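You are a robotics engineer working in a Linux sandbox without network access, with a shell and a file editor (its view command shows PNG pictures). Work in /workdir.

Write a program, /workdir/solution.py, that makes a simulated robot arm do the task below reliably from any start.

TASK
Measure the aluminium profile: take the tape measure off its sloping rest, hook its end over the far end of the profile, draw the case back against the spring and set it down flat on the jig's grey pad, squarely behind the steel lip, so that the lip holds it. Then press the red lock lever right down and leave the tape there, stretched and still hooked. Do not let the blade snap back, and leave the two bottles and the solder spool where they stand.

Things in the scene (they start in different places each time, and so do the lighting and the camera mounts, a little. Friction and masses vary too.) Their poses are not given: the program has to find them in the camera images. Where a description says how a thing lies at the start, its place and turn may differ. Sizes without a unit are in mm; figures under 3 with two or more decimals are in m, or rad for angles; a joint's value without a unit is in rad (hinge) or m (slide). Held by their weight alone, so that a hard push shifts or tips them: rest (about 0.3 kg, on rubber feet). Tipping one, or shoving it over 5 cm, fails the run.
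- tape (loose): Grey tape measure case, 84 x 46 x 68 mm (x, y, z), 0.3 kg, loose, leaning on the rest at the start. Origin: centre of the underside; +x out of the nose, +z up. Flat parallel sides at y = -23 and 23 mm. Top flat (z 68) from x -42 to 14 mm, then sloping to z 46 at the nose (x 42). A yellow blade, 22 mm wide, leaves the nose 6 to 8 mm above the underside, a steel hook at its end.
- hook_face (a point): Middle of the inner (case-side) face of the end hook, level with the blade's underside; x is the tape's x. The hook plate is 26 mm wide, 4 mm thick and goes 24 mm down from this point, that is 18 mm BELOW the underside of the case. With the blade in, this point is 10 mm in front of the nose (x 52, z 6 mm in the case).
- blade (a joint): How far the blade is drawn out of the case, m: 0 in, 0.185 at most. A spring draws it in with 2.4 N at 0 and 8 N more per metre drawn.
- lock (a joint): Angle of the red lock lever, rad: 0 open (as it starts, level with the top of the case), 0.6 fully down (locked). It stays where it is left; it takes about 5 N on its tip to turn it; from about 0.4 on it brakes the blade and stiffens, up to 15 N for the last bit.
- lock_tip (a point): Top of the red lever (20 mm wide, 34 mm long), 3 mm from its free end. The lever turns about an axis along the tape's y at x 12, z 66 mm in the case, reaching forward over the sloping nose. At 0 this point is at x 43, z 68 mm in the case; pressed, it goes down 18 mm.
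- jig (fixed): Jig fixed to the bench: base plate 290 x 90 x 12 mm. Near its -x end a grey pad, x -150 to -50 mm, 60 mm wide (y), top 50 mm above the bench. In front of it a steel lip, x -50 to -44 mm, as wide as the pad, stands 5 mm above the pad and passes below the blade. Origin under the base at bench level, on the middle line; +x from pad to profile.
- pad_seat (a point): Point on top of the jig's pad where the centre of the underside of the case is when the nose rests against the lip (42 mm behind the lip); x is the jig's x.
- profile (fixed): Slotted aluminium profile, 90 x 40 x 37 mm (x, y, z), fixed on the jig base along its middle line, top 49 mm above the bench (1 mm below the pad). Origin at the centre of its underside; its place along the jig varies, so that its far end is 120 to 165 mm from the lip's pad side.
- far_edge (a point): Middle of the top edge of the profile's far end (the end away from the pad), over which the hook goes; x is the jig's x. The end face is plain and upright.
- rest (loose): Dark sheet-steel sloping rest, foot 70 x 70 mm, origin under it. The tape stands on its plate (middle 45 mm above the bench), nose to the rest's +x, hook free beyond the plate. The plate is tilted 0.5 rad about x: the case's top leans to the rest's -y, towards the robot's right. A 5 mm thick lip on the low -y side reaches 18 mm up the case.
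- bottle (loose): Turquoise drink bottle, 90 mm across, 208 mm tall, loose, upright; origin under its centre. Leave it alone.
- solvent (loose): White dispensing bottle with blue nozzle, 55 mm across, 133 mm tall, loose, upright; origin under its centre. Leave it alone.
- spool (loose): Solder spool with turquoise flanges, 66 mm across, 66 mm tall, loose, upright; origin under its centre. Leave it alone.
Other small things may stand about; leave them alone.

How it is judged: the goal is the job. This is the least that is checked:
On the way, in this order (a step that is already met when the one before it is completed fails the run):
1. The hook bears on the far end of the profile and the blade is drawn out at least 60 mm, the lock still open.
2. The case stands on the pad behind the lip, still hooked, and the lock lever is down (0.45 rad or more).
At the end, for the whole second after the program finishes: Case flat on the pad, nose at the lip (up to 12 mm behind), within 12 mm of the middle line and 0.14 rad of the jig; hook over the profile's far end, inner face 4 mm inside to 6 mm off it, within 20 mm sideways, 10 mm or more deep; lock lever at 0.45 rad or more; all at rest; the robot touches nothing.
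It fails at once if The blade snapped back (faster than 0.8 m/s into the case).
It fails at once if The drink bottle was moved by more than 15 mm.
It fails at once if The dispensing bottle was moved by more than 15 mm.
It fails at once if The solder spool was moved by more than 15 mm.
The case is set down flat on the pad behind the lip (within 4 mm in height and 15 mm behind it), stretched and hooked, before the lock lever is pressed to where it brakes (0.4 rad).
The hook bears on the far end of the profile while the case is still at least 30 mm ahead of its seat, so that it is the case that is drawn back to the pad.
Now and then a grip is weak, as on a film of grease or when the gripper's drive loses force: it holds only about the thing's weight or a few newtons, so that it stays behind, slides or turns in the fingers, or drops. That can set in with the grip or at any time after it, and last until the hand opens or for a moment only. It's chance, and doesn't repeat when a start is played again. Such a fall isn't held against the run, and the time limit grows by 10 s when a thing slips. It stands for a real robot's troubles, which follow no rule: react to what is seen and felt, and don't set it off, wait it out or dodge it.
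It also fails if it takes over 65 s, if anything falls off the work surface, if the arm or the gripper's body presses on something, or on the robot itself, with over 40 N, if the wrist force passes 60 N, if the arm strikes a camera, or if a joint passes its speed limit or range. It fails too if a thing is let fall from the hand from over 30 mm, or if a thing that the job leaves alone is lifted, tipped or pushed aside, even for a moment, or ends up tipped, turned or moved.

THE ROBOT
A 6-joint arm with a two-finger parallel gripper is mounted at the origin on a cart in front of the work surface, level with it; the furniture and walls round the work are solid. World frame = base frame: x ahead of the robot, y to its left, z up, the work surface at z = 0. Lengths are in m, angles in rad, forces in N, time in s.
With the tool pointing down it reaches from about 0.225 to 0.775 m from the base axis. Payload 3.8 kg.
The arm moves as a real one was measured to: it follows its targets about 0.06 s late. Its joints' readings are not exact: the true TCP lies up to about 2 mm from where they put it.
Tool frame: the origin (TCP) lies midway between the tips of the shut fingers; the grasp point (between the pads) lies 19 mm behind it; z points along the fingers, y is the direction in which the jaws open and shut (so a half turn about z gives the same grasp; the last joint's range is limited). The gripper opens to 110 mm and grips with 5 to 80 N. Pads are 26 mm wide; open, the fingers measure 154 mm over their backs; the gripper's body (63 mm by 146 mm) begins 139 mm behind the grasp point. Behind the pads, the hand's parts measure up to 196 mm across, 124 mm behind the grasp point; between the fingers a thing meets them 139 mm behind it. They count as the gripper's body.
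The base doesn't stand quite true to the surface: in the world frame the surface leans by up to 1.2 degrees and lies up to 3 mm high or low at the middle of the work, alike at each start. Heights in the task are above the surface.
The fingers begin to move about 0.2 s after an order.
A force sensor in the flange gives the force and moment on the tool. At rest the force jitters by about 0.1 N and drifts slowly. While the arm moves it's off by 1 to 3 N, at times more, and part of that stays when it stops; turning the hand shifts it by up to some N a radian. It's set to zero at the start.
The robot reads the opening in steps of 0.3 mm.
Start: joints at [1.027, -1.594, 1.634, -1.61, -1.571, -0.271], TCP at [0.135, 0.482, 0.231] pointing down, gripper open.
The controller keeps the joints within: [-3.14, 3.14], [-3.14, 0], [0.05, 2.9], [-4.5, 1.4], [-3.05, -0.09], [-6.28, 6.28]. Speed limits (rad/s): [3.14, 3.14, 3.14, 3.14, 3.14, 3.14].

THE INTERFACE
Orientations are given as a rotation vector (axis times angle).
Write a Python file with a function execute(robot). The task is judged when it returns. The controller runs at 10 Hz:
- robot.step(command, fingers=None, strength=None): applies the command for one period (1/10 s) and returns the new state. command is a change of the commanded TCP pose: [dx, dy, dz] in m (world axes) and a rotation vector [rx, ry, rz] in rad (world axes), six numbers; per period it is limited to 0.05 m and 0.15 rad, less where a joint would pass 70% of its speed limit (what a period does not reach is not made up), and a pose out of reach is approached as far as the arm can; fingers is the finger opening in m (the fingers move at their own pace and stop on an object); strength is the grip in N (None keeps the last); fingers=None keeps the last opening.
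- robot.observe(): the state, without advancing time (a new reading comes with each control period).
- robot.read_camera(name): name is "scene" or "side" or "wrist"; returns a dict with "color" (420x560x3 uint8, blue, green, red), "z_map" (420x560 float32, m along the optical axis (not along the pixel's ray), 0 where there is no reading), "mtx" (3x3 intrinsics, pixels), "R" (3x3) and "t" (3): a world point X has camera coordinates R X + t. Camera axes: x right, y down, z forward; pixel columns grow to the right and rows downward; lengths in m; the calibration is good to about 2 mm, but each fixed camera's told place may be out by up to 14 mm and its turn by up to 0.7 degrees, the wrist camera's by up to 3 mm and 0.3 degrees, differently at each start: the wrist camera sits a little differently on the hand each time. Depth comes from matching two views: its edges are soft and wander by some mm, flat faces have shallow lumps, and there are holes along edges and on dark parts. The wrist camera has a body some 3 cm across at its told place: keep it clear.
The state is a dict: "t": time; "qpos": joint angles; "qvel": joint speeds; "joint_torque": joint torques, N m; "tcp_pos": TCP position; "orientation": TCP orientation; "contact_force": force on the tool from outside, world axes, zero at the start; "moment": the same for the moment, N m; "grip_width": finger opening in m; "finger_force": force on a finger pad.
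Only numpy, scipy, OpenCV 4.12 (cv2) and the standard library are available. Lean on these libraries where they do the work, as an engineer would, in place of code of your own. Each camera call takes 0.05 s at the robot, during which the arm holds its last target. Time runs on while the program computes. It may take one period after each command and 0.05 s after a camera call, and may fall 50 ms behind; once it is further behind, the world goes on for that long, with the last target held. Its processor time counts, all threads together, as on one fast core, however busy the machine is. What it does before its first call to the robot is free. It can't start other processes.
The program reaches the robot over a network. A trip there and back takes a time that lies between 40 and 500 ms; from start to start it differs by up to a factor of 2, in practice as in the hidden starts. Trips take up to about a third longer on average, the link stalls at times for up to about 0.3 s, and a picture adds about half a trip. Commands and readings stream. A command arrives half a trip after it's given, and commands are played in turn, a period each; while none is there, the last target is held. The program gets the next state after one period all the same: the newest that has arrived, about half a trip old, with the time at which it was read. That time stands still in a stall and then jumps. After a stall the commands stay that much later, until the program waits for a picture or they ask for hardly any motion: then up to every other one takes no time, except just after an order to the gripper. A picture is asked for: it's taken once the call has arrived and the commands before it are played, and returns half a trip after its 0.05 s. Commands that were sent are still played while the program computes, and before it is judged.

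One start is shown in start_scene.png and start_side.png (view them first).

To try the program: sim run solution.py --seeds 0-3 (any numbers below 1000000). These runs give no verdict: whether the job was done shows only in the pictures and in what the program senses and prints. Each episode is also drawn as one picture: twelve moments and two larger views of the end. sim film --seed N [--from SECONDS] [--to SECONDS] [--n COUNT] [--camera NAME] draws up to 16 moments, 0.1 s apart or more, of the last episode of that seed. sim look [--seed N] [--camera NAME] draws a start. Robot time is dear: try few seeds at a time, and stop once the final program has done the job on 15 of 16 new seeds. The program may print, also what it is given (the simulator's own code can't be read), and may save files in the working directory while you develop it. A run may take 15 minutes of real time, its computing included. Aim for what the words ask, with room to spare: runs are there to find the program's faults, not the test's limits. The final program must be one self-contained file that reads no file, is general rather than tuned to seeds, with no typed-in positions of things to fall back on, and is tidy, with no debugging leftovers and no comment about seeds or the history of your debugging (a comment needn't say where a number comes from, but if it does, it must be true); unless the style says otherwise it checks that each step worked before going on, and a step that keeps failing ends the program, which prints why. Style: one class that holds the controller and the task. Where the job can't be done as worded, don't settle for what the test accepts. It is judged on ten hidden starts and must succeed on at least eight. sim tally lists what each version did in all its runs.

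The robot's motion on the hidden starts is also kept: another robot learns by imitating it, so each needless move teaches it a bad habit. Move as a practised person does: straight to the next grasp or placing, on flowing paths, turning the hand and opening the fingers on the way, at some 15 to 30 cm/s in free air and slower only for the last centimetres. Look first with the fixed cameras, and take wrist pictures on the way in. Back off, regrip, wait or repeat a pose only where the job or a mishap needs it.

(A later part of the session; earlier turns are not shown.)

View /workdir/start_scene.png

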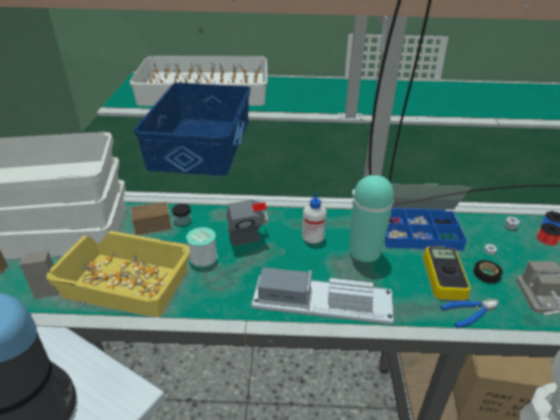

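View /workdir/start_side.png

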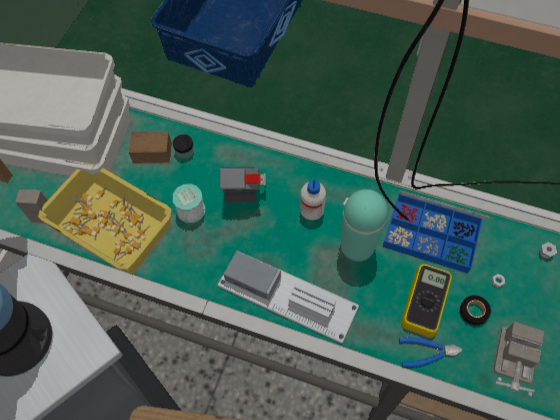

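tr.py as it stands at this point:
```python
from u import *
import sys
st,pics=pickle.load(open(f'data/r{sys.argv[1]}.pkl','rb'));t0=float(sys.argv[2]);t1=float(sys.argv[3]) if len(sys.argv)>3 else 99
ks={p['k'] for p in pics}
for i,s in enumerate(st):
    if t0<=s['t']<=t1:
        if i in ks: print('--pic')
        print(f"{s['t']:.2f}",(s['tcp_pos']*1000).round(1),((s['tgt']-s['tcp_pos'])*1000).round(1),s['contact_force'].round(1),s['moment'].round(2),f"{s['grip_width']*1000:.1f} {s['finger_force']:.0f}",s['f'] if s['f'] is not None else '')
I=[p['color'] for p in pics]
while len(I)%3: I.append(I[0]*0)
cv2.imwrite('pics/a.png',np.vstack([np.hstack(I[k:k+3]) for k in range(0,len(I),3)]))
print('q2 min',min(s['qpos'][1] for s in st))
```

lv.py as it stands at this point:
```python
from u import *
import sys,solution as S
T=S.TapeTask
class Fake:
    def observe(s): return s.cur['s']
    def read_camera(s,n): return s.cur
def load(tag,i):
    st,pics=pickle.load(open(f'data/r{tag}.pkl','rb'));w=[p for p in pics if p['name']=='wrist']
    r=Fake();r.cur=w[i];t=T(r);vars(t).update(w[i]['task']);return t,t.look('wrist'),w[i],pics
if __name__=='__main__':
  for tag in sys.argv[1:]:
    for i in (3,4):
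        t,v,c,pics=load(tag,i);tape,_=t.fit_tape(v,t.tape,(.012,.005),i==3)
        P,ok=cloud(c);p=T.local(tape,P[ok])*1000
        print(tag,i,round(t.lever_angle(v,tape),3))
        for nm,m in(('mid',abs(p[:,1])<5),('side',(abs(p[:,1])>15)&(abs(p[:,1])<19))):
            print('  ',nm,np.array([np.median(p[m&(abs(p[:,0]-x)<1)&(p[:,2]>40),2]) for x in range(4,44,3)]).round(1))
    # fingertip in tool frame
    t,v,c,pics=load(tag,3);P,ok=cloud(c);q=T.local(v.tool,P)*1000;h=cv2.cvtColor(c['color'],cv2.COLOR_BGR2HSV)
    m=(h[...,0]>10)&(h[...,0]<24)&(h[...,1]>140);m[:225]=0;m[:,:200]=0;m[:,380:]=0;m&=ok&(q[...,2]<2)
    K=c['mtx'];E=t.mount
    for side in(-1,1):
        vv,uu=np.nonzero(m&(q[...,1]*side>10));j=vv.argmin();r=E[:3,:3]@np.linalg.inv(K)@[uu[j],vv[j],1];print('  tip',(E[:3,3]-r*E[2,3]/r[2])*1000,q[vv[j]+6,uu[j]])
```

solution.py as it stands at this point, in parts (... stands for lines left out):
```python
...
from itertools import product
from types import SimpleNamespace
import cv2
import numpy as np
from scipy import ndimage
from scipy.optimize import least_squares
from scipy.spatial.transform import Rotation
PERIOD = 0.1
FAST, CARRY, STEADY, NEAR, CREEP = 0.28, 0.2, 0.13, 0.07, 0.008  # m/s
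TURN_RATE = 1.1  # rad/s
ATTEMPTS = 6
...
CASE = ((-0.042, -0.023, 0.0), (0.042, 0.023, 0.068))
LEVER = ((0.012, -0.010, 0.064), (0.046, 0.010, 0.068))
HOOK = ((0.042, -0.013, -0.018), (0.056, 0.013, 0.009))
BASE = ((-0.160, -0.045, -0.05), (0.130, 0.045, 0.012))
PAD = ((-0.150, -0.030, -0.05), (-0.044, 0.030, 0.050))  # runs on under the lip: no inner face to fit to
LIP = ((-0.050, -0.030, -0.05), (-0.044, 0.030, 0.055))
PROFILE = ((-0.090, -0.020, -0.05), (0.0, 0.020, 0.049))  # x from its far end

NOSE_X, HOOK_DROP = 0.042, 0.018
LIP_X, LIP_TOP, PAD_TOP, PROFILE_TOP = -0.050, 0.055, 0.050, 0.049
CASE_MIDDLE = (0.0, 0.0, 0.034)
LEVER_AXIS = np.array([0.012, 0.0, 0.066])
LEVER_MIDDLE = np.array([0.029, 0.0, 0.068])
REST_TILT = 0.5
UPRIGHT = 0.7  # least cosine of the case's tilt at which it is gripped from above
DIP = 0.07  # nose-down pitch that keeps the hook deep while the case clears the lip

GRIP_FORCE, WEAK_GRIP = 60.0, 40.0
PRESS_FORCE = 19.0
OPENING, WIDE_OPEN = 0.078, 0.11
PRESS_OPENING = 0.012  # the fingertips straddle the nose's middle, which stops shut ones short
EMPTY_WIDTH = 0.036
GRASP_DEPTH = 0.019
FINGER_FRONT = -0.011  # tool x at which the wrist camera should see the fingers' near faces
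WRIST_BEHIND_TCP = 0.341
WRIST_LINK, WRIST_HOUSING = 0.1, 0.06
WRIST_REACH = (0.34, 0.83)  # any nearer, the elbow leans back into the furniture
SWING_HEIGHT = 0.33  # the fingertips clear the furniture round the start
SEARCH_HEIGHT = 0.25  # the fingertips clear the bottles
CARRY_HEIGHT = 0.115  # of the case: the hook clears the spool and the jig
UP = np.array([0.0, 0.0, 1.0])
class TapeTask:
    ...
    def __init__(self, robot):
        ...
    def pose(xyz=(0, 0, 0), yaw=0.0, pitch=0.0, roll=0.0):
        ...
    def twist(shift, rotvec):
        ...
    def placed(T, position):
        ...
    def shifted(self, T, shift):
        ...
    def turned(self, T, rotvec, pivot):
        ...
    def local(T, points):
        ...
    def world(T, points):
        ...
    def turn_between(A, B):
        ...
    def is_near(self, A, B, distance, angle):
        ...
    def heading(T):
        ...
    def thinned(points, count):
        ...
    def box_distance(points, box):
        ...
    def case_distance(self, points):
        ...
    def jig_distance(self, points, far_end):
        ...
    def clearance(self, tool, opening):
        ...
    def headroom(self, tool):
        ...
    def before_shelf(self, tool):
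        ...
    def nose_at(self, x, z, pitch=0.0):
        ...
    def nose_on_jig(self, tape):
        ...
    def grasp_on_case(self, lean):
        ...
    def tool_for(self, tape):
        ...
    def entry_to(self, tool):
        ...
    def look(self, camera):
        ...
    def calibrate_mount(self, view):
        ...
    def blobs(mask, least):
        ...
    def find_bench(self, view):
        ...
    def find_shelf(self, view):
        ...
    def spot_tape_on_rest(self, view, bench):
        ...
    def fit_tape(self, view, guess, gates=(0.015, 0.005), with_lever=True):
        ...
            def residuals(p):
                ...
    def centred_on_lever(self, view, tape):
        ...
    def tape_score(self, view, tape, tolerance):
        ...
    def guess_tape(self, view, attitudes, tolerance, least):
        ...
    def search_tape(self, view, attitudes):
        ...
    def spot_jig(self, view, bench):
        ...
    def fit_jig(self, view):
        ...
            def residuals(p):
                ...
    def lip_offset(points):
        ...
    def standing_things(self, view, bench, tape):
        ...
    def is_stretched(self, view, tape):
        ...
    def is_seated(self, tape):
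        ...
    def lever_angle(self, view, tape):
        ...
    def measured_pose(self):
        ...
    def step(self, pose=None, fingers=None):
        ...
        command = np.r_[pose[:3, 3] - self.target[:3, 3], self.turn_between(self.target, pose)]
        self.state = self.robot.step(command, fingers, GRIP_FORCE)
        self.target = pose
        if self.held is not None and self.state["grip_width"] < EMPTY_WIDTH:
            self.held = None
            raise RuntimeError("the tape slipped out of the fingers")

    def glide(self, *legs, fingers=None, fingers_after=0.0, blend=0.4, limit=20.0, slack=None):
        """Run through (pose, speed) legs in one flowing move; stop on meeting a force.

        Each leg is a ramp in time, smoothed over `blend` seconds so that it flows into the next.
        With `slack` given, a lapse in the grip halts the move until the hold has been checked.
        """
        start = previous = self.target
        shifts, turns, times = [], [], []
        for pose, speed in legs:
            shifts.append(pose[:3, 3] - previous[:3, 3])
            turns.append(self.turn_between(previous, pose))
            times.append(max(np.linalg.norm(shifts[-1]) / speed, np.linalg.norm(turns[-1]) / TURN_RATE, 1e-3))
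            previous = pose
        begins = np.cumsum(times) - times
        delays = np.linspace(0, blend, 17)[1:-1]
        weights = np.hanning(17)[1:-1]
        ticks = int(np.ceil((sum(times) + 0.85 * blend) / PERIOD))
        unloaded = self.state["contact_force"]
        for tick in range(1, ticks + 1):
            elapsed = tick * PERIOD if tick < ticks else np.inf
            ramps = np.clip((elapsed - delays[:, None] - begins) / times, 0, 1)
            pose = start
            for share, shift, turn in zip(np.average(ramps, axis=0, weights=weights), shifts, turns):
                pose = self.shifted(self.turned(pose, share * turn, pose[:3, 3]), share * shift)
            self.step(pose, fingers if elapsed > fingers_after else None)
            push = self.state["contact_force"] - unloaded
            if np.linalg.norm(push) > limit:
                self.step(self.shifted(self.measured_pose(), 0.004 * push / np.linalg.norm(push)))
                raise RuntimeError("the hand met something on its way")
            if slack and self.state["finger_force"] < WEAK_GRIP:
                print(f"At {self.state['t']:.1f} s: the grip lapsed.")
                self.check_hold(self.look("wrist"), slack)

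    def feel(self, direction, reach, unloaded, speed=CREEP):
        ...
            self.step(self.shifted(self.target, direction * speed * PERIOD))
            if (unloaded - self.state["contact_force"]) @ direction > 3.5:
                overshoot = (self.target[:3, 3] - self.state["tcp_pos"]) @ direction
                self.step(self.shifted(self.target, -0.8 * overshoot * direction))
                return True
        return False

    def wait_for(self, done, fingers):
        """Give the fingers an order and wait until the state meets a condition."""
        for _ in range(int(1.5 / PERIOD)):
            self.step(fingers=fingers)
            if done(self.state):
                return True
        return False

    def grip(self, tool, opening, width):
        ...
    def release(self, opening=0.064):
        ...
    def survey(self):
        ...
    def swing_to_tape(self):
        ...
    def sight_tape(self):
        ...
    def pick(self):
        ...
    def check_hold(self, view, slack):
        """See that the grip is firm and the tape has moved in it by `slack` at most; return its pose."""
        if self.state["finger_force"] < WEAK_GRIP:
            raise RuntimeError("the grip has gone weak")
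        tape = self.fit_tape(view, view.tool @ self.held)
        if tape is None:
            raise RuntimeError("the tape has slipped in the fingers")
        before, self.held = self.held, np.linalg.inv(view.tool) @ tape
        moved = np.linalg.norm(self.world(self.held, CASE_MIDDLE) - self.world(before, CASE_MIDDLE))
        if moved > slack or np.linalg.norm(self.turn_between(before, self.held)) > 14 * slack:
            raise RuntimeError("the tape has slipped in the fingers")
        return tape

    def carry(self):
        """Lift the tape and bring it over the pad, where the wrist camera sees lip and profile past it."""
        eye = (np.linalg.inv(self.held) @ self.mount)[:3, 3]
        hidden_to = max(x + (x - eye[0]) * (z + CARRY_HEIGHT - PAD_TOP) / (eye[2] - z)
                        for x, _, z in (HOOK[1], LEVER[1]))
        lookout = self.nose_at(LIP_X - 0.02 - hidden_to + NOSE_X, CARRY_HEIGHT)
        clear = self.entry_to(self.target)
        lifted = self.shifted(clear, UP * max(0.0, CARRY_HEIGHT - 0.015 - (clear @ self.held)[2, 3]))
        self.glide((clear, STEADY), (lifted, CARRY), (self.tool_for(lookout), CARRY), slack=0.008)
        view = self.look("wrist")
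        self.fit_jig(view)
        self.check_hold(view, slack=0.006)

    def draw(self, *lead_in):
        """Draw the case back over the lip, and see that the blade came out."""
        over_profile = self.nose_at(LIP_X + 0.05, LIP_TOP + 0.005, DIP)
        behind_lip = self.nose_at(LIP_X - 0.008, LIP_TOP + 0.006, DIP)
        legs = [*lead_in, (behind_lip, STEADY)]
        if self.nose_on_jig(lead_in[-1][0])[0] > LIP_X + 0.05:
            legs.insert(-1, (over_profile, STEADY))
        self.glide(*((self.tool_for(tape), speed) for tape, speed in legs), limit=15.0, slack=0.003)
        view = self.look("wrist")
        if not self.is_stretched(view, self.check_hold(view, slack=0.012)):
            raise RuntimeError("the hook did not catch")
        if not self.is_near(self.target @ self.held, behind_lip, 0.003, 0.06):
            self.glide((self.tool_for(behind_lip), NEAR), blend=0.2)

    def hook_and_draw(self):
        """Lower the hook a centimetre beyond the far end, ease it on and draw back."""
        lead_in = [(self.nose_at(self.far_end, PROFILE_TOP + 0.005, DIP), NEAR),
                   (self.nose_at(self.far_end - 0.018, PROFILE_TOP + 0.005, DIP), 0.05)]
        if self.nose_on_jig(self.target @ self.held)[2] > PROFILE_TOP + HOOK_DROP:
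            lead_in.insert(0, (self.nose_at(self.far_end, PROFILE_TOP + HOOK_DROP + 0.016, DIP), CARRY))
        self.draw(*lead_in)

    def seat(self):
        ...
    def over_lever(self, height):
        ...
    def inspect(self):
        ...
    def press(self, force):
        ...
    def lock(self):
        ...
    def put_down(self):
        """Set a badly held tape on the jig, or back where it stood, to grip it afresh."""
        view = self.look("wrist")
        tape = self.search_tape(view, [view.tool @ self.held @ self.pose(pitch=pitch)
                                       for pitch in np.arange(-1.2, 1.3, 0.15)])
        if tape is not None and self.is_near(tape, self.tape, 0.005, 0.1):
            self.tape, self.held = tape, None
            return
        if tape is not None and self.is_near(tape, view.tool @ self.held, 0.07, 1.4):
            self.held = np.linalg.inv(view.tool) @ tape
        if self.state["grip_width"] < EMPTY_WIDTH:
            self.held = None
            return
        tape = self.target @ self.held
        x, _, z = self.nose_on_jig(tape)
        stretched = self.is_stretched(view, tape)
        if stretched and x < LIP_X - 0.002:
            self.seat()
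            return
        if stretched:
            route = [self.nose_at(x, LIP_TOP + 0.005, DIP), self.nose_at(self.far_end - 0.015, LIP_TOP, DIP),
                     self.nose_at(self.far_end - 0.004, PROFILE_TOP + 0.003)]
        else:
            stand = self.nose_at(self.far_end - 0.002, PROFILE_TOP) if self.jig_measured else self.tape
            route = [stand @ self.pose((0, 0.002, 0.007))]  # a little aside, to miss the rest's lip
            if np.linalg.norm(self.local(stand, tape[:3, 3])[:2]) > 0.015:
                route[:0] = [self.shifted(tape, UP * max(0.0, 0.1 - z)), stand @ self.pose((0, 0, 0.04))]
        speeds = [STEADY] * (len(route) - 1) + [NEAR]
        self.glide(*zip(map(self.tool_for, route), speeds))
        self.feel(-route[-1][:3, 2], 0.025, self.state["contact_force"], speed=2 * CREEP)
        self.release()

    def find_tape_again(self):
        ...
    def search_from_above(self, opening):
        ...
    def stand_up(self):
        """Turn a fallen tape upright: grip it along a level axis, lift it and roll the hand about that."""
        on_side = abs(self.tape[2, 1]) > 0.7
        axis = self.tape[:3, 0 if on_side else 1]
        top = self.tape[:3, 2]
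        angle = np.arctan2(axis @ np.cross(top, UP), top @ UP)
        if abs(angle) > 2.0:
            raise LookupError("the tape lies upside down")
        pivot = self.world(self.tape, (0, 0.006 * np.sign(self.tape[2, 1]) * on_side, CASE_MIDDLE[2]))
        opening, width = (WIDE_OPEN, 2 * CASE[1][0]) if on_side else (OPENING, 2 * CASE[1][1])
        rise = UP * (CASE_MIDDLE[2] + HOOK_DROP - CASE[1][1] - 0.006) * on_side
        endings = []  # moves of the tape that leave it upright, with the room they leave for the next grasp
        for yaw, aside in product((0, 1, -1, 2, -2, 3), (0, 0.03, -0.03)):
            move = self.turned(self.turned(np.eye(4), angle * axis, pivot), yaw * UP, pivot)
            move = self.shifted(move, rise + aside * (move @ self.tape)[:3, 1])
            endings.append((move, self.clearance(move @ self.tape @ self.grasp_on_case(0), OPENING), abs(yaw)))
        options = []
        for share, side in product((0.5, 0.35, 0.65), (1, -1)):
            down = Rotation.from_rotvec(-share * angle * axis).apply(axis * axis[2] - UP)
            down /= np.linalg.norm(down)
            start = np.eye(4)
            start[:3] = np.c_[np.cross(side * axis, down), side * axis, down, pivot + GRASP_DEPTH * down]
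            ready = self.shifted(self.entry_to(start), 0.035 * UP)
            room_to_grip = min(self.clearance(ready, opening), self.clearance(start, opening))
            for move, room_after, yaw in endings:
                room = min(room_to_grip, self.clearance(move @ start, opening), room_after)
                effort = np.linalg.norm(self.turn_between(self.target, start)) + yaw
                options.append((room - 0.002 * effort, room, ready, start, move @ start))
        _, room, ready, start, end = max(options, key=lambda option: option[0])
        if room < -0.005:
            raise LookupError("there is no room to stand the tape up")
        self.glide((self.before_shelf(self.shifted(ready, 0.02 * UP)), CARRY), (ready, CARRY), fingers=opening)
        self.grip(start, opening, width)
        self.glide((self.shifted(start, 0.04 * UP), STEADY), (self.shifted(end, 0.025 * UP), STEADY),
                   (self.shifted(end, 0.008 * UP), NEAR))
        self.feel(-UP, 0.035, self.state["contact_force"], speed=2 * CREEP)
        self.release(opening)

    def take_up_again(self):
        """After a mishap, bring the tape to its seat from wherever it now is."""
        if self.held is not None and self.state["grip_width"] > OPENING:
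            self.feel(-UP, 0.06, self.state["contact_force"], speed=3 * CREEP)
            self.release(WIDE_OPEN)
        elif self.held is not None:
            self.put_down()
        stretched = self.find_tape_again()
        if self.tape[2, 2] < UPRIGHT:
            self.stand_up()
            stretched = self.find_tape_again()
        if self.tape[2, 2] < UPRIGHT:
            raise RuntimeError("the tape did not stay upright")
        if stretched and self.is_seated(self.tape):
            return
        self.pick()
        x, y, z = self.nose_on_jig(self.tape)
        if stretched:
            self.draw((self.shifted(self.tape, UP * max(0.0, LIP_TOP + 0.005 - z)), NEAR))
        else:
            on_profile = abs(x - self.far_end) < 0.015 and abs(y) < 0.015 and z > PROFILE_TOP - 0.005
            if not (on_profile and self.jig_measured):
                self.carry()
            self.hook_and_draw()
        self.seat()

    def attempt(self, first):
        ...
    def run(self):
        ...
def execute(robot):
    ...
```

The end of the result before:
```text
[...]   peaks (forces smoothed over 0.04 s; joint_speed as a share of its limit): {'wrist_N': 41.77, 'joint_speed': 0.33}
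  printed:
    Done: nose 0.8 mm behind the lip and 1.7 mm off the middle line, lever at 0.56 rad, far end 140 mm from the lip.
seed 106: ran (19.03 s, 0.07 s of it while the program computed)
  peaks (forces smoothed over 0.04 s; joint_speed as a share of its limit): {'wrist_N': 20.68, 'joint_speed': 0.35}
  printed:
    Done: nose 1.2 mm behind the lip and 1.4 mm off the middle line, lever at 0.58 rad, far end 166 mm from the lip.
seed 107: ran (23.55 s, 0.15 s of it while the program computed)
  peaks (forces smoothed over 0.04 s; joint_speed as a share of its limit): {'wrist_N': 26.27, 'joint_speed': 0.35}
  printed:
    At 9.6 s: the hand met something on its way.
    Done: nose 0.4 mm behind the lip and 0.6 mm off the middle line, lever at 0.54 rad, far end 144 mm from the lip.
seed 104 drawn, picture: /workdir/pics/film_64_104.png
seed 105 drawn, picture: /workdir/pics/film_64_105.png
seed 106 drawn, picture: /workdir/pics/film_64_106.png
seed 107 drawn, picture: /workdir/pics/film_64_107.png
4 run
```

```bash
cd /workdir && sim film --seed 107 --from 8.4 --to 9.9 --n 12 --camera wrist; cat solution.py tail.py > dev.py; sim run dev.py --seeds 105 | tee o.txt; tag=$(grep -o 'log [0-9]*' o.txt | cut -d' ' -f2); python3 tr.py $tag 11 19 | cut -c1-110
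```

```text
picture: /workdir/pics/part_9_107.png
seed 105: ran (19.28 s, 0.08 s of it while the program computed)
  peaks (forces smoothed over 0.04 s; joint_speed as a share of its limit): {'wrist_N': 41.78, 'joint_speed': 0.33}
  printed:
    Done: nose 0.8 mm behind the lip and 1.5 mm off the middle line, lever at 0.57 rad, far end 140 mm from the lip.
    log 69100 [-0.0003 -0.0018  0.    ] 6 pics
seed 105 drawn, picture: /workdir/pics/film_65_105.png
1 run
11.03 [ 500.5 -128.9   82.9] [-0.   0.5 -0.5] [ 1.2 -7.7 -3.3] [-1.28 -0.29 -0.19] 43.8 60 
11.12 [ 500.4 -128.8   79.4] [ 0.1  0.4 -0.6] [ 1.  -7.3 -3.9] [-1.22 -0.25 -0.21] 43.8 60 
11.12 [ 500.4 -128.8   79.4] [ 0.1  0.3 -1.5] [ 1.  -7.3 -3.9] [-1.22 -0.25 -0.21] 43.8 60 
11.12 [ 500.4 -128.8   79.4] [ 0.4 -0.4 -1.5] [ 1.  -7.3 -3.9] [-1.22 -0.25 -0.21] 43.8 60 
11.43 [ 500.5 -128.9   77.8] [ 0.7 -1.1  0.1] [ 1.3 -7.9 -3.1] [-1.17 -0.18 -0.22] 43.8 60 
11.53 [ 500.7 -129.4   77.8] [ 0.8 -1.3  0.1] [ 1.  -8.1 -3. ] [-1.18 -0.15 -0.23] 43.8 60 
11.63 [ 501.  -130.2   77.8] [ 0.8 -1.3  0.1] [ 1.5 -7.9 -2.9] [-1.18 -0.2  -0.22] 43.8 60 
11.73 [ 501.3 -130.9   77.8] [ 0.8 -1.3  0.1] [ 1.3 -7.6 -3.3] [-1.19 -0.19 -0.22] 43.8 60 
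11.83 [ 501.5 -131.4   77.7] [ 0.8 -1.5  0.1] [ 0.  -4.4 -2.6] [-0.08  0.19 -0.22] 43.8 60 
11.93 [ 501.6 -131.6   77.6] [ 1.  -2.1  0.3] [-1.1 -0.9 -1.6] [ 1.12  0.63 -0.23] 43.8 60 
12.03 [ 501.8 -131.8   77.4] [0.1 0.  0.5] [-2.   2.8 -0.8] [ 2.31  1.04 -0.26] 43.8 60 
12.13 [ 502.  -132.2   77.3] [-0.1  0.4 -0.2] [-2.9  4.7 -0.2] [ 3.11  1.28 -0.28] 43.8 60 
12.23 [ 501.8 -131.8   77.3] [ 0.1  0.  -1.1] [ 0.7 -4.8 -4.7] [-0.07 -0.08 -0.09] 43.8 60 
12.32 [ 501.7 -131.7   77.1] [ 0.2 -0.1 -1.7] [ 0.7 -4.5 -2.3] [ 0.01  0.08 -0.17] 43.8 60 
12.43 [ 501.7 -131.7   76.3] [ 0.2 -0.1 -1.6] [ 0.2 -3.8 -1.4] [ 0.15  0.2  -0.2 ] 43.8 60 
12.53 [ 501.8 -131.6   75.9] [ 0.1 -0.2 -2.1] [-3.8  0.1 10.4] [ 1.4   1.78 -0.27] 43.8 60 
12.62 [ 501.9 -131.4   75.5] [ 0.  -0.3 -2.4] [-6.9  3.3 19.2] [ 2.41  2.82 -0.31] 43.8 60 
12.73 [ 502.1 -131.3   75.2] [-0.2 -0.5  0.2] [-9.9  6.2 30.4] [ 3.34  4.08 -0.27] 44.1 60 0.064
12.82 [ 502.3 -131.3   75. ] [-0.4 -0.5  0.4] [-12.9   8.   39.9] [ 4.04  5.2  -0.27] 44.1 60 0.064
12.93 [ 502.  -131.3   75.5] [-0.1 -0.4 -0.2] [-2.4 -0.7  5. ] [ 1.33  1.14 -0.34] 43.8 60 0.064
13.03 [ 501.9 -131.4   75.6] [-0.  -0.4 -0.2] [-1.6 -0.4  5.5] [ 1.36  0.86 -0.3 ] 43.8 60 0.064
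13.13 [ 502.  -131.4   75.6] [-0.1 -0.4 -0.2] [ 1.  -4.3  0.4] [ 0.08 -0.08 -0.03] 47.0 0 0.064
13.22 [ 501.9 -131.7   75.4] [-0.  -0.  -0.1] [ 0.6 -4.7 -0. ] [ 0.04  0.06 -0.04] 61.1 0 0.064
13.33 [ 501.9 -131.8   75.4] [-0. -0. -0.] [ 0.6 -4.8  0.1] [ 0.03  0.05 -0.03] 63.8 0 
13.43 [ 501.9 -131.8   75.4] [-0.  -0.   0.7] [ 0.4 -4.8  0.3] [ 0.04  0.05 -0.03] 64.1 0 
13.53 [ 501.9 -131.8   75.4] [-0.  -0.   7.2] [ 0.5 -4.7  0.1] [ 0.03  0.06 -0.03] 64.1 0 
13.63 [ 501.9 -131.7   75.9] [ 0. -0. 19.] [ 0.6 -4.9 -0.1] [ 0.02  0.   -0.04] 64.1 0 
13.72 [ 501.7 -131.7   79.9] [ 0.2 -0.1 27.9] [ 1.  -5.1 -0.1] [ 0.01  0.03 -0.03] 64.1 0 
13.83 [ 501.8 -131.7   91.1] [ 0.5 -1.  29. ] [ 0.7 -5.1 -0.6] [ 0.01  0.06 -0.03] 64.1 0 
13.93 [ 501.9 -131.8  104.1] [ 2.8 -7.5 23.2] [ 0.3 -4.1 -0.1] [ 0.03  0.09 -0.04] 64.1 0 
14.03 [ 502.2 -132.4  115.6] [  6.9 -18.4  14.6] [ 0.3 -5.3 -0.3] [ 0.05  0.06 -0.03] 64.1 0 
14.12 [ 504.  -136.8  124.9] [  9.6 -25.8   8. ] [ 0.3 -4.9 -1.2] [ 0.04  0.07 -0.03] 64.1 0 
14.23 [ 508.  -147.5  129.7] [  9.1 -24.6   5.2] [-0.2 -4.3 -0.3] [ 0.07  0.06 -0.01] 64.1 0 
14.33 [ 512.3 -159.3  132.3] [  5.8 -15.4   3.3] [ 0.7 -4.9 -0.7] [-0.01  0.01 -0.04] 64.1 0 
--pic
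14.79 [ 518.1 -174.8  135.5] [-0.  0.  0.] [-0.  -4.4 -0.2] [ 0.04  0.02 -0.01] 64.1 0 0.012
14.89 [ 518.1 -174.7  135.5] [-0. -0.  0.] [-0.2 -4.5 -0.3] [ 0.03  0.02 -0.01] 64.1 0 0.012
14.99 [ 518.1 -174.7  135.5] [-0. -0.  0.] [-0.  -4.3 -0.2] [ 0.04  0.02 -0.02] 57.1 0 0.012
15.09 [ 518.1 -174.7  135.5] [-0. -0.  0.] [-0.1 -4.2 -0.1] [ 0.04  0.02 -0.02] 23.8 0 0.012
15.19 [ 518.1 -174.7  135.5] [-0. -0.  0.] [-0.1 -4.3 -0.2] [ 0.04  0.04 -0.02] 13.3 0 
15.29 [ 518.2 -174.8  135.1] [-0.1  0.   0.1] [ 0.2 -4.   1. ] [ 0.06  0.05 -0.02] 12.3 0 
15.38 [ 518.3 -175.   132.4] [-0.1 -0.  -0.8] [ 0.2 -4.   1.2] [ 0.08  0.07 -0.02] 12.0 0 
15.49 [ 518.5 -175.4  125.9] [-0.  -0.  -0.9] [ 0.5 -4.9 -0. ] [ 0.06  0.03 -0.05] 12.0 0 
15.59 [ 518.6 -175.7  119.6] [ 0.  -0.  -0.8] [ 1.  -5.1  0.1] [ 0.04  0.01 -0.03] 12.0 0 
15.68 [ 518.6 -175.8  115. ] [ 0.  -0.  -0.9] [ 0.5 -5.1  0.7] [ 0.07  0.03 -0.03] 12.0 0 
15.79 [ 518.9 -175.8  111. ] [-0.2  0.1 -0.9] [-1.  -5.2  6.5] [ 0.29  0.4  -0.02] 12.0 3 
15.88 [ 518.9 -175.7  108.1] [-0.2  0.1 -1.1] [-0.7 -4.3  6.1] [ 0.43  0.35 -0.01] 12.0 3 
15.98 [ 518.9 -175.6  106.8] [-0.2  0.1 -0.6] [-0.6 -3.9  6.7] [ 0.46  0.34 -0.02] 12.0 3 
16.09 [ 518.9 -175.6  106.6] [-0.2  0.1 -0.4] [-0.5 -4.1  7.1] [ 0.45  0.35 -0.03] 12.0 3 
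16.19 [ 519.  -175.7  105.6] [-0.3  0.1 -0.8] [-0.6 -4.2  6.9] [ 0.49  0.37 -0.03] 12.0 3 
16.29 [ 519.  -175.6  104.3] [-0.3  0.1 -0.8] [-0.4 -4.2  7.3] [ 0.46  0.3  -0.04] 12.0 3 
16.39 [ 519.  -175.8  103.1] [-0.3  0.3 -0.9] [-1.9 -4.1 10.6] [0.48 0.79 0.04] 12.0 8 
16.49 [ 519.1 -175.7  101.9] [-0.3  0.2 -1. ] [-1.4 -3.1 12.1] [0.84 0.67 0.06] 12.0 9 
16.59 [ 519.1 -175.6  101. ] [-0.3  0.2 -1. ] [-1.9 -2.6 12.9] [1.05 0.83 0.06] 12.3 10 
16.69 [ 519.1 -175.6  100.3] [-0.3  0.1 -1. ] [-4.1 -2.9 13.3] [0.88 1.47 0.05] 12.3 8 
16.78 [ 519.1 -175.6   99.7] [-0.4  0.1 -1.1] [-3.4 -2.8 14.4] [0.9  1.45 0.06] 12.3 9 
16.89 [ 519.1 -175.6   99.1] [-0.3  0.1 -1.1] [-3.2 -2.8 14.4] [1.02 1.3  0.05] 12.3 10 
16.99 [ 519.3 -175.7   98.7] [-0.5  0.2 -1.2] [-3.1 -3.  18. ] [1.   1.21 0.09] 12.3 12 
17.09 [ 519.4 -175.8   98.5] [-0.6  0.3 -1.5] [-3.9 -3.  20.5] [1.01 1.42 0.09] 12.3 13 0.078
17.19 [ 519.3 -175.7   98.6] [-0.5  0.3 -1.3] [-2.9 -3.2 17. ] [1.02 1.17 0.09] 12.3 12 0.078
17.29 [ 518.8 -175.5  100.5] [-0.  -0.   0.1] [ 0.3 -6.8 -0.8] [-0.49  0.15 -0.03] 17.1 1 0.078
17.39 [ 518.5 -175.6  110.2] [ 0.2 -0.2  2.6] [ 1.  -5.  -1.8] [ 0.03 -0.01 -0.03] 51.0 0 0.078
17.49 [ 518.6 -176.1  127.9] [ 0.1 -0.1  4.1] [ 0.4 -4.1 -0. ] [ 0.03  0.02 -0.03] 74.5 0 0.078
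17.59 [ 518.6 -176.6  148. ] [-0.1 -0.1  4.1] [ 0.2 -4.9  0.5] [ 0.04  0.03 -0.03] 77.7 0 0.078
17.69 [ 518.6 -177.1  167.7] [-0.1 -0.   4. ] [ 0.7 -5.3  0.2] [ 0.03  0.07 -0.04] 78.0 0 0.078
17.79 [ 518.7 -177.5  182.2] [-0.2  0.1  2.5] [ 0.1 -4.6  1.8] [ 0.05  0.06 -0.03] 78.0 0 0.078
q2 min -1.62132
```

View /workdir/pics/part_9_107.png

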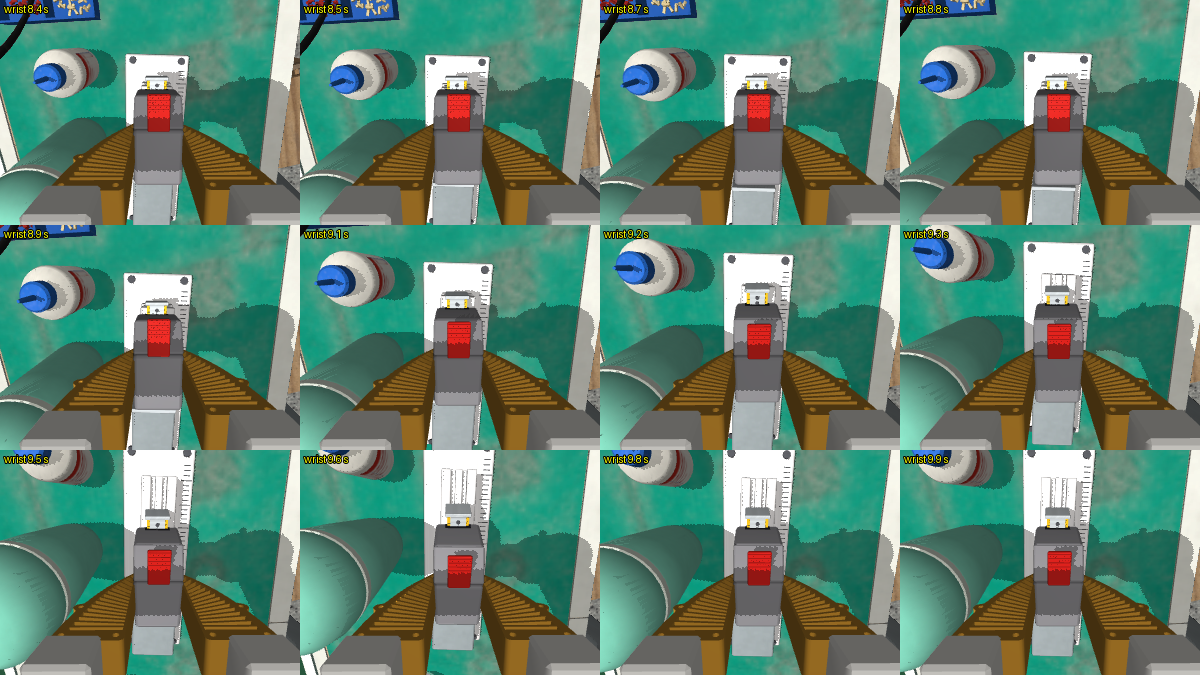

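```bash
cd /workdir && sim run dev.py --seeds 107 | head -6; cat > pl.py <<'E'
from lv import *
import glob
np.set_printoptions(linewidth=220,precision=2,suppress=True)
for f in sorted(glob.glob('data/r*.pkl')):
    st,pics=pickle.load(open(f,'rb'));W=[p for p in pics if p['name']=='wrist']
    for a,b in zip(W,W[1:]):
        k=b['task']
        if k['held'] is None or a['task']['held'] is None: continue
        un=None;out=[];fo=[]
        for s in st[a['k']:b['k']]:
            P=T.twist(s['tcp_pos'],s['orientation'])@k['held']
            d=k['far_end']-.01-T.local(k['jig'],T.world(P,(.042,0,0)))[0]
            if d<-.003: un=s
            elif un is not None: out.append((d*1e3,-(s['moment']-un['moment'])@k['jig'][:3,1],(s['contact_force']-un['contact_force'])@k['jig'][:3,0]))
        if out:
            o=np.array(out);m=o[:,0]>4
            print(f[6:-4],' '.join('%.0f:%.2f'%(x,y) for x,y,_ in o[:7]),'| min/max',o[m,1].min().round(2) if m.any() else '',o[m,1].max().round(2) if m.any() else '')
E
python3 pl.py
```

```text
seed 107: ran (18.22 s, 0.2 s of it while the program computed)
  peaks (forces smoothed over 0.04 s; joint_speed as a share of its limit): {'wrist_N': 21.1, 'joint_speed': 0.29}
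  printed:
    Done: nose 0.5 mm behind the lip and 0.5 mm off the middle line, lever at 0.57 rad, far end 144 mm from the lip.
    log 67253 [-0.0004 -0.0007  0.    ] 6 pics
seed 107 drawn, picture: /workdir/pics/film_66_107.png
21291 1:0.03 6:0.99 16:1.10 28:0.99 41:0.98 54:1.04 66:1.05 | min/max 0.98 1.14
24016 -2:-0.07 3:0.07 9:1.06 19:1.01 32:0.90 44:0.91 57:0.94 | min/max 0.9 1.24
24319 0:-0.07 5:1.08 14:1.15 25:1.02 38:1.00 50:1.03 63:1.08 | min/max 1.0 1.32
25645 -1:-0.06 5:1.10 11:1.08 22:0.98 35:0.91 48:0.93 61:0.96 | min/max 0.91 1.16
26331 -1:-0.07 4:1.05 12:1.09 22:0.98 35:0.90 49:0.91 61:0.96 | min/max 0.9 1.18
3417 -1:-0.04 4:0.99 13:1.09 24:0.98 35:0.96 48:0.98 61:1.04 | min/max 0.95 1.23
39103 -2:-0.04 3:1.01 10:1.14 20:1.01 33:0.96 45:0.97 59:1.01 | min/max 0.96 1.27
39776 2:0.04 8:1.08 18:1.10 30:1.07 43:1.06 56:1.08 68:1.11 | min/max 1.06 1.38
44918 1:-0.04 6:1.07 15:1.05 27:0.94 40:0.90 53:0.94 65:0.97 | min/max 0.79 1.12
44918 -3:-0.12 2:-0.07 8:1.02 18:0.99 30:0.86 43:0.89 56:0.90 | min/max 0.81 1.14
5101 -0:-0.01 5:1.07 13:1.14 25:1.07 37:0.98 50:0.98 62:1.03 | min/max 0.98 1.35
61977 -1:0.01 5:1.01 12:1.01 23:1.02 36:1.01 50:1.04 63:1.07 | min/max 1.01 1.38
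67253 0:-0.01 7:1.09 15:1.09 27:0.98 40:0.95 53:0.99 65:0.99 | min/max 0.88 1.15
68651 1:1.01 7:0.94 16:1.02 28:0.94 41:0.92 53:0.96 67:0.98 | min/max 0.92 1.29
69100 1:0.01 7:1.16 16:1.14 27:1.00 40:0.98 54:1.01 67:1.03 | min/max 0.98 1.26
71750 -2:-0.00 3:1.12 10:1.00 21:1.02 34:1.04 47:1.05 60:1.07 | min/max 1.0 1.43
75676 0:-0.02 6:1.08 14:1.13 26:1.03 39:0.99 52:1.00 65:1.04 | min/max 0.99 1.26
81508 -3:-0.06 2:1.07 8:1.01 18:1.03 26:1.01 43:0.66 50:1.41 | min/max 0.66 1.41
92862 1:-0.01 6:1.08 15:1.09 27:1.00 40:0.95 52:0.99 66:1.01 | min/max 0.95 1.33
94907 1:0.02 7:1.11 16:1.07 28:0.98 41:0.97 55:1.00 68:1.02 | min/max 0.92 1.24
95466 2:0.02 8:1.12 18:1.07 30:0.96 42:0.95 55:0.98 68:1.01 | min/max 0.95 1.21
98626 2:0.03 7:0.73 15:0.96 27:0.93 41:0.94 54:0.96 67:0.99 | min/max 0.63 1.33
98654 -2:-0.08 3:1.08 9:0.89 21:0.96 33:0.94 45:0.96 59:0.98 | min/max 0.89 1.2
```

```bash
cd /workdir && cp solution.py v34.py && python3 - <<'E'
s=open('solution.py').read()
def rep(a,b):
    global s
    assert s.count(a)==1,a
    s=s.replace(a,b)
rep("limit=20.0, slack=None):","limit=20.0, watch=None):")
rep("""        With `slack` given, a lapse in the grip halts the move until the hold has been checked.
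""","""        `watch` is called after each period.
""")
rep("""            if slack and self.state["finger_force"] < WEAK_GRIP:
                print(f"At {self.state['t']:.1f} s: the grip lapsed.")
                self.check_hold(self.look("wrist"), slack)
""","""            if watch:
                watch()
""")
a=s.index("    def feel(");b=s.index("    def wait_for(")
s=s[:a]+'''    def lead(self, direction):
        """How far the target is ahead of the last reading."""
        return (self.target[:3, 3] - self.state["tcp_pos"]) @ direction

    def feel(self, direction, reach, unloaded):
        """Creep along a direction up to a light touch; return whether there was one.

        The target keeps close to the last reading, so that late readings can't let a force build up.
        """
        start = self.target[:3, 3]
        for _ in range(int(3 * reach / (CREEP * PERIOD))):
            self.step(self.shifted(self.target, direction * np.clip(0.0025 - self.lead(direction), 0, CREEP * PERIOD)))
            if (unloaded - self.state["contact_force"]) @ direction > 3.5:
                self.step(self.shifted(self.target, -0.8 * self.lead(direction) * direction))
                return True
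            if (self.state["tcp_pos"] - start) @ direction > reach:
                break
        return False

'''+s[b:]
s=s.replace(", speed=2 * CREEP)",")").replace(", speed=3 * CREEP)",")")
rep("""    def carry(self):""","""    def watch_grip(self, slack):
        \"\"\"On a lapse in the grip, halt and check the hold before going on.\"\"\"
        if self.state["finger_force"] < WEAK_GRIP:
            print(f"At {self.state['t']:.1f} s: the grip lapsed.")
            self.check_hold(self.look("wrist"), slack)

    def carry(self):""")
rep("""(self.tool_for(lookout), CARRY), slack=0.008)""","""(self.tool_for(lookout), CARRY),
                   watch=lambda: self.watch_grip(slack=0.008))""")
rep("""        \"\"\"Draw the case back over the lip, and see that the blade came out.\"\"\"
""","""        \"\"\"Draw the case back over the lip, feeling the spring all the way, and see that the blade came out.\"\"\"
        unhooked = None  # moment on the hand just before the hook bears

        def watch():
            nonlocal unhooked
            self.watch_grip(slack=0.003)
            drawn = self.far_end - HOOK_GAP - self.nose_on_jig(self.measured_pose() @ self.held)[0]
            moment = self.state["moment"] @ self.jig[:3, 1]
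            if drawn < -0.003:
                unhooked = moment
            elif drawn > 0.006 and unhooked is not None and unhooked - moment < SPRING_MOMENT / 2:
                raise RuntimeError("the spring's pull is not felt")

""")
rep("limit=15.0, slack=0.003)","limit=15.0, watch=watch)")
rep("NOSE_X, HOOK_DROP = 0.042, 0.018","NOSE_X, HOOK_GAP, HOOK_DROP = 0.042, 0.010, 0.018")
rep("PRESS_FORCE = 19.0\n","PRESS_FORCE = 19.0\nSPRING_MOMENT = 0.85  # N m at the flange, as the blade starts to come out\n")
rep("self.far_end - 0.018, PROFILE_TOP + 0.005, DIP), 0.05)","self.far_end - 0.032, PROFILE_TOP + 0.005, DIP), 0.05)")
rep("""tape[:3, 3])[:2]) > 0.015:""","""tape[:3, 3])[:2]) > (0.006 if self.jig_measured else 0.015):""")
open('solution.py','w').write(s)
E
awk 'length>120' solution.py; grep -n "feel(" solution.py
cat >> flt.py <<'E'
def athook(s,fi,st):
    t=s.task
    if t.held is not None and t.jig_measured and not getattr(s,'done',0):
        x,_,z=t.nose_on_jig(t.target@t.held)
        if z<.06 and x>t.far_end-.028: s.arm=1; return fi,3.
        if getattr(s,'arm',0): s.done=1
    return fi,st
E
(sed 's/if self.state\["finger_force"\] < WEAK_GRIP:/if False:/' solution.py; cat tail.py flt.py; echo "FAULT=athook") > dev.py; sim run dev.py --seeds 107 | tee o.txt; tag=$(grep -o 'log [0-9]*' o.txt | cut -d' ' -f2); python3 tr.py $tag 8 20 | cut -c1-110
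```

```text
490:    def feel(self, direction, reach, unloaded):
661:                self.feel(ahead, gap + 0.003, unloaded)
665:        touched = self.feel(-up, 0.012, unloaded)
742:        self.feel(-route[-1][:3, 2], 0.025, self.state["contact_force"])
825:        self.feel(-UP, 0.035, self.state["contact_force"])
831:            self.feel(-UP, 0.06, self.state["contact_force"])
seed 107: ran (18.51 s, 0.08 s of it while the program computed)
  peaks (forces smoothed over 0.04 s; joint_speed as a share of its limit): {'wrist_N': 18.42, 'joint_speed': 0.29}
  printed:
    Done: nose 0.0 mm behind the lip and 0.9 mm off the middle line, lever at 0.59 rad, far end 144 mm from the lip.
    log 67253 [-0.0004 -0.0007  0.    ] 6 pics
seed 107 drawn, picture: /workdir/pics/film_67_107.png
1 run
8.02 [ 570.9 -217.4  118.9] [0.2 0.  0.4] [-3.   2.6 -3.3] [-0.1  -0.02  0.04] 43.8 60 
8.11 [ 578.3 -232.8  115.7] [ 1.1 -2.3 -0.2] [-2.9  1.3 -3.9] [-0.3  -0.08  0.02] 43.8 60 
8.22 [ 586.8 -251.   111.3] [ 0.6 -1.   0.2] [-1.4 -0.1 -3.3] [-0.7  -0.22  0.06] 43.8 60 
8.32 [ 592.2 -262.5  106.2] [ 0.5 -0.7  0.4] [-1.4 -0.7 -2.4] [-0.9  -0.34  0.02] 43.8 60 
8.42 [ 594.1 -266.5   99.9] [ 0.3 -0.2  0.3] [-1.8 -0.2 -3. ] [-0.55 -0.21  0.02] 43.8 60 
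8.51 [ 594.3 -266.7   93.5] [ 0.2 -0.  -0.3] [-2.2  1.6 -3.4] [-0.32 -0.13  0.03] 43.8 60 
8.62 [ 594.3 -266.2   86.3] [ 0.3 -0.2  0.1] [-2.3  1.6 -3.9] [-0.41 -0.15  0.03] 43.8 60 
8.72 [ 593.7 -264.7   81.4] [ 0.3 -0.3  0.1] [-2.   0.7 -3.3] [-0.51 -0.24  0.01] 45.7 5 
8.82 [ 592.2 -261.5   79.5] [ 0.3 -0.1  0.4] [-2.1  1.2 -3.6] [-0.4  -0.16  0.03] 45.7 5 
8.92 [ 590.2 -257.1   79.3] [0.2 0.  0.5] [-1.7  1.5 -3.5] [-0.29 -0.09  0.01] 45.7 5 
9.02 [ 588.2 -252.9   79.5] [0.  0.3 0.3] [-1.2 -0.8 -3.5] [-1.16 -0.46  0.  ] 45.7 5 
9.11 [ 586.4 -248.8   79.6] [-0.2  0.8  0.2] [-0.9 -0.8 -3.8] [-1.17 -0.44  0.01] 45.7 5 
9.22 [ 584.  -243.8   79.7] [0.1 0.3 0.2] [-1.2 -1.1 -3.7] [-1.24 -0.5   0.  ] 45.7 5 
9.31 [ 581.6 -238.7   79.9] [-0.2  0.8  0.3] [-0.5 -1.6 -4.7] [-1.36 -0.6   0.02] 43.8 60 
9.42 [ 577.4 -229.6   80.7] [0.  0.4 0.3] [-0.5 -1.5 -3.7] [-1.38 -0.58  0.01] 43.8 60 
9.52 [ 572.3 -218.6   81.9] [-0.1  0.7  0.3] [-0.  -1.2 -4.7] [-1.25 -0.5   0.01] 43.8 60 
9.61 [ 567.3 -207.9   83.2] [-0.6  1.7  0.4] [-0.4 -1.5 -4.5] [-1.25 -0.51  0.  ] 43.8 60 
9.72 [ 561.4 -195.2   84.7] [-0.1  0.7  0.3] [-0.8 -1.3 -3.6] [-1.27 -0.52  0.03] 43.8 60 
9.82 [ 555.9 -183.5   85.9] [-0.2  0.7  0.2] [-1.7 -1.6 -4. ] [-1.31 -0.55 -0.02] 43.8 60 
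9.91 [ 550.9 -172.7   86.6] [-0.6  1.7  0.3] [-1.  -2.3 -4.5] [-1.32 -0.53 -0.01] 43.8 60 
10.02 [ 545.  -159.9   87. ] [-0.1  0.7  0.2] [-0.5 -1.3 -4.3] [-1.35 -0.55 -0.01] 43.8 60 
10.12 [ 539.5 -148.2   87.4] [-0.2  0.8  0.2] [-0.9 -1.9 -4.4] [-1.33 -0.49 -0.03] 43.8 60 
10.22 [ 534.6 -137.6   87.7] [-0.2  1.   0.2] [-0.5 -1.1 -4.1] [-1.14 -0.37 -0.06] 43.8 60 
10.32 [ 531.5 -130.9   87.9] [-0.2  0.8  0.2] [-1.5 -0.4 -3.9] [-1.12 -0.35 -0.05] 43.8 60 
10.42 [ 530.6 -128.9   88. ] [-0.   0.4  0.1] [-0.9 -1.5 -4.1] [-1.29 -0.53 -0.03] 43.8 60 
--pic
10.64 [ 530.5 -128.7   88. ] [0.1 0.2 0.1] [-1.  -1.2 -3.4] [-1.41 -0.75  0.06] 43.8 60 
10.74 [ 530.4 -128.    88.3] [ 0.1 -0.   0. ] [-1.2 -0.7 -2.4] [-1.44 -0.71  0.08] 43.8 60 
10.84 [ 530.5 -127.2   88.9] [-0.3  0.7  0. ] [ 1.2 -2.8 -2.7] [-1.97 -1.09  0.07] 43.8 60 
10.94 [ 530.4 -127.1   88.8] [-0.2  0.7  0.1] [-0.2 -1.8 -2.6] [-1.81 -0.96  0.09] 43.8 60 
11.03 [ 530.4 -127.    88.5] [-0.2  0.6  0.1] [-0.5 -1.8 -2.5] [-1.76 -0.88  0.07] 43.8 60 
11.14 [ 530.5 -127.1   86. ] [-0.2  0.6  0.2] [-0.5 -2.2 -3.4] [-1.55 -0.81  0.08] 43.8 60 
11.24 [ 530.5 -127.2   81.5] [ 0.   0.4 -0.1] [-0.5 -1.3 -4.4] [-1.37 -0.65  0.07] 43.8 60 
11.33 [ 530.5 -127.2   78. ] [ 0.2  0.2 -0.3] [-1.  -0.8 -4.6] [-1.29 -0.57  0.04] 43.8 60 
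11.44 [ 530.6 -127.3   76.6] [0.1 0.2 0.1] [-1.  -0.7 -3.9] [-1.26 -0.54  0.03] 43.8 60 
11.54 [ 531.  -128.1   76.5] [0.1 0.3 0.2] [-1.  -1.2 -3.3] [-1.35 -0.59  0.04] 43.8 60 
11.64 [ 531.3 -128.8   76.5] [0.1 0.3 0.2] [-0.9 -1.  -3.6] [-1.35 -0.54  0.04] 43.8 60 
11.74 [ 531.7 -129.6   76.5] [0.1 0.3 0.2] [-0.9 -0.8 -3.6] [-1.35 -0.53  0.05] 43.8 60 
11.84 [ 532.  -130.3   76.5] [0.1 0.3 0.2] [-1.3 -1.2 -3.8] [-1.34 -0.49  0.02] 43.8 60 
11.94 [ 532.2 -130.6   76.4] [ 0.3 -0.1  0.3] [-3.7  3.7 -1.5] [0.17 0.31 0.17] 43.8 60 
12.04 [ 532.3 -130.7   76.3] [ 0.5 -0.7  0.4] [-4.9  5.6 -1.4] [0.84 0.59 0.23] 43.8 60 
12.13 [ 532.2 -130.5   76.3] [ 0.2 -0.2  0.4] [-2.7  2.1 -3.4] [-0.2  -0.16  0.17] 43.8 60 
12.23 [ 532.2 -130.4   75.7] [ 0.2 -0.2  0.1] [-3.1  3.3 -1.6] [0.06 0.05 0.2 ] 43.8 60 
12.34 [ 532.3 -130.4   74.9] [ 0.2 -0.3  0.2] [-3.3  4.  -1.5] [0.1  0.02 0.22] 43.8 60 
12.44 [ 532.3 -130.4   74.2] [ 0.2 -0.3  0.1] [-7.3  4.7  8.6] [0.82 1.37 0.22] 43.8 60 
12.54 [ 532.3 -130.4   74.1] [ 0.2 -0.2 -0.6] [-10.3   5.5  14.2] [1.23 2.41 0.16] 43.8 60 
12.64 [ 532.2 -130.4   74.2] [ 0.2 -0.2 -0.1] [-6.5  4.2  4.5] [0.57 1.13 0.12] 43.8 60 0.064
12.74 [ 532.3 -130.4   74.2] [ 0.2 -0.2 -0.1] [-6.3  3.9  5.5] [0.58 1.13 0.11] 43.8 60 0.064
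12.84 [ 532.4 -130.6   74.2] [ 0.1 -0.1 -0.1] [-2.6  1.7  0.3] [-0.24 -0.09  0.02] 52.9 0 0.064
12.93 [ 532.5 -130.6   74.1] [ 0.  -0.  -0.1] [-2.3  1.8  0.3] [-0.24 -0.1   0.02] 62.5 0 
13.03 [ 532.4 -130.6   74.9] [ 0.1 -0.1 -0.1] [-2.7  1.7 -1.2] [-0.27 -0.11  0.03] 63.8 0 
13.13 [ 532.3 -130.6   80.6] [ 0.2 -0.1  0.7] [-2.2  2.1 -2.3] [-0.25 -0.08  0.03] 64.1 0 
13.23 [ 532.4 -130.6   92. ] [ 0.1 -0.   1.6] [-2.3  2.2 -0. ] [-0.22 -0.07  0.03] 64.1 0 
13.34 [ 532.5 -130.8  106.1] [-0.   0.1  0.5] [-3.   1.7 -0.2] [-0.19 -0.06  0.02] 64.1 0 
13.44 [ 533.2 -132.   118.1] [-0.3  0.5  0.7] [-3.1  3.3  2.3] [0.   0.02 0.03] 64.1 0 
13.54 [ 536.  -138.4  125.5] [-0.3  0.2  0.3] [-4.   3.4  1. ] [-0.03 -0.    0.04] 64.1 0 
13.64 [ 540.6 -149.2  128.8] [ 0.  -0.4 -0.1] [-2.5  1.4  0.2] [-0.16 -0.04  0.03] 64.1 0 
13.73 [ 545.2 -159.8  131. ] [ 0.6 -1.4  0.3] [-2.7  1.8 -0.7] [-0.21 -0.06  0.05] 64.1 0 
13.83 [ 549.4 -169.7  133.1] [ 0.6 -1.4  0.3] [-1.8  0.9  0.5] [-0.37 -0.11  0.05] 64.1 0 
13.93 [ 551.3 -174.1  134. ] [ 0.2 -0.4  0.1] [-2.3  1.4  0.2] [-0.24 -0.06  0.06] 64.1 0 
--pic
14.17 [ 551.6 -174.6  134.2] [0. 0. 0.] [-2.3  2.3 -0.2] [-0.09  0.    0.07] 64.1 0 0.012
14.26 [ 551.6 -174.6  134.2] [ 0.  0. -0.] [-2.4  2.4 -0.2] [-0.09  0.01  0.06] 64.1 0 0.012
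14.37 [ 551.6 -174.6  134.2] [-0. -0. -0.] [-2.2  2.2 -0.2] [-0.1  -0.01  0.05] 52.3 0 0.012
14.47 [ 551.6 -174.6  134.2] [-0. -0. -0.] [-2.3  2.3 -0.3] [-0.09 -0.    0.05] 20.3 0 0.012
14.57 [ 551.6 -174.6  134.1] [-0.  0.  0.] [-2.4  2.3 -0.2] [-0.08 -0.01  0.05] 13.1 0 
14.67 [ 551.6 -174.7  133.6] [-0.1  0.   0.2] [-2.4  2.3  0.6] [-0.06 -0.03  0.06] 12.0 0 
14.76 [ 551.6 -174.8  130.6] [-0.1 -0.  -0.3] [-2.4  2.4  1.2] [-0.07  0.    0.06] 12.0 0 
14.86 [ 551.7 -175.2  124.6] [-0.1 -0.  -0.9] [-2.5  2.  -0. ] [-0.11  0.    0.04] 12.0 0 
14.96 [ 551.6 -175.5  118.2] [ 0.  -0.  -0.8] [-2.5  2.2  0. ] [-0.16 -0.02  0.03] 12.0 0 
15.06 [ 551.7 -175.7  113.4] [-0.1  0.1 -0.7] [-3.2  2.7  6.2] [0.09 0.38 0.05] 12.0 3 
15.17 [ 552.  -175.6  109.4] [-0.2  0.1 -0.7] [-3.8  2.4  7.2] [0.21 0.51 0.06] 12.0 3 
15.27 [ 552.  -175.5  106.3] [-0.2  0.1 -0.7] [-3.2  2.5  6.3] [0.27 0.36 0.06] 12.0 3 
15.36 [ 552.1 -175.4  105.3] [-0.2  0.1 -0.6] [-3.3  2.7  6.7] [0.22 0.32 0.06] 12.0 3 
15.47 [ 552.1 -175.5  105.1] [-0.3  0.1 -0.4] [-3.4  2.2  7.1] [0.19 0.35 0.05] 12.0 3 
15.57 [ 552.2 -175.5  104.1] [-0.3  0.2 -0.7] [-3.5  2.3  8.6] [0.22 0.36 0.05] 12.0 4 
15.66 [ 552.5 -175.5  103.1] [-0.6  0.2 -1. ] [-2.   2.5  9.1] [ 0.29 -0.09  0.  ] 12.0 8 
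15.76 [ 552.5 -175.5  102.1] [-0.6  0.1 -1. ] [-2.9  3.9 11.8] [0.62 0.2  0.01] 12.0 8 
15.87 [ 552.5 -175.4  101. ] [-0.6  0.1 -1.1] [-3.1  4.2 13.8] [0.86 0.34 0.02] 12.3 9 
15.97 [ 552.6 -175.3  100.3] [-0.7  0.  -1.1] [-2.9  4.7 13.6] [0.95 0.23 0.05] 12.0 8 
16.06 [ 552.6 -175.3   99.8] [-0.7  0.  -1.2] [-3.4  4.8 14.7] [1.08 0.37 0.02] 12.0 9 
16.17 [ 552.6 -175.3   99.3] [-0.7  0.  -1.2] [-3.5  5.1 15.9] [1.17 0.43 0.03] 12.0 10 
16.27 [ 552.7 -175.3   99. ] [-0.8  0.  -1.4] [-3.6  4.8 17.8] [1.22 0.52 0.03] 12.3 10 
16.37 [ 552.8 -175.3   98.8] [-0.8  0.1 -1.5] [-4.3  5.  18.7] [1.28 0.62 0.03] 12.3 11 0.078
16.46 [ 552.7 -175.3   99.1] [-0.7  0.  -1.5] [-3.1  4.3 14.6] [1.03 0.32 0.01] 12.3 10 0.078
16.56 [ 552.2 -175.4  101.4] [-0.3  0.  -0.5] [-2.9  0.6 -1.8] [-0.56  0.42  0.07] 19.0 1 0.078
16.67 [ 551.4 -175.5  112.9] [ 0.2 -0.1  0.2] [-3.1  1.9 -1.7] [-0.09  0.05  0.03] 57.7 0 0.078
16.77 [ 551.3 -176.1  131.5] [ 0.  -0.   0.8] [-2.7  2.6 -1.2] [-0.09  0.05  0.04] 75.6 0 0.078
16.87 [ 551.  -176.7  151.6] [-0.1  0.   0.7] [-1.8  1.1 -0.1] [-0.09  0.05  0.05] 77.7 0 0.078
16.97 [ 550.8 -177.3  170.7] [-0.2  0.1  1.1] [-2.2  2.   2. ] [-0.11  0.03  0.05] 78.0 0 0.078
17.07 [ 550.6 -177.7  183. ] [-0.3  0.2  0.8] [-2.2  1.7  3.1] [-0.1   0.02  0.03] 78.0 0 0.078
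q2 min -1.7072640000000001
```

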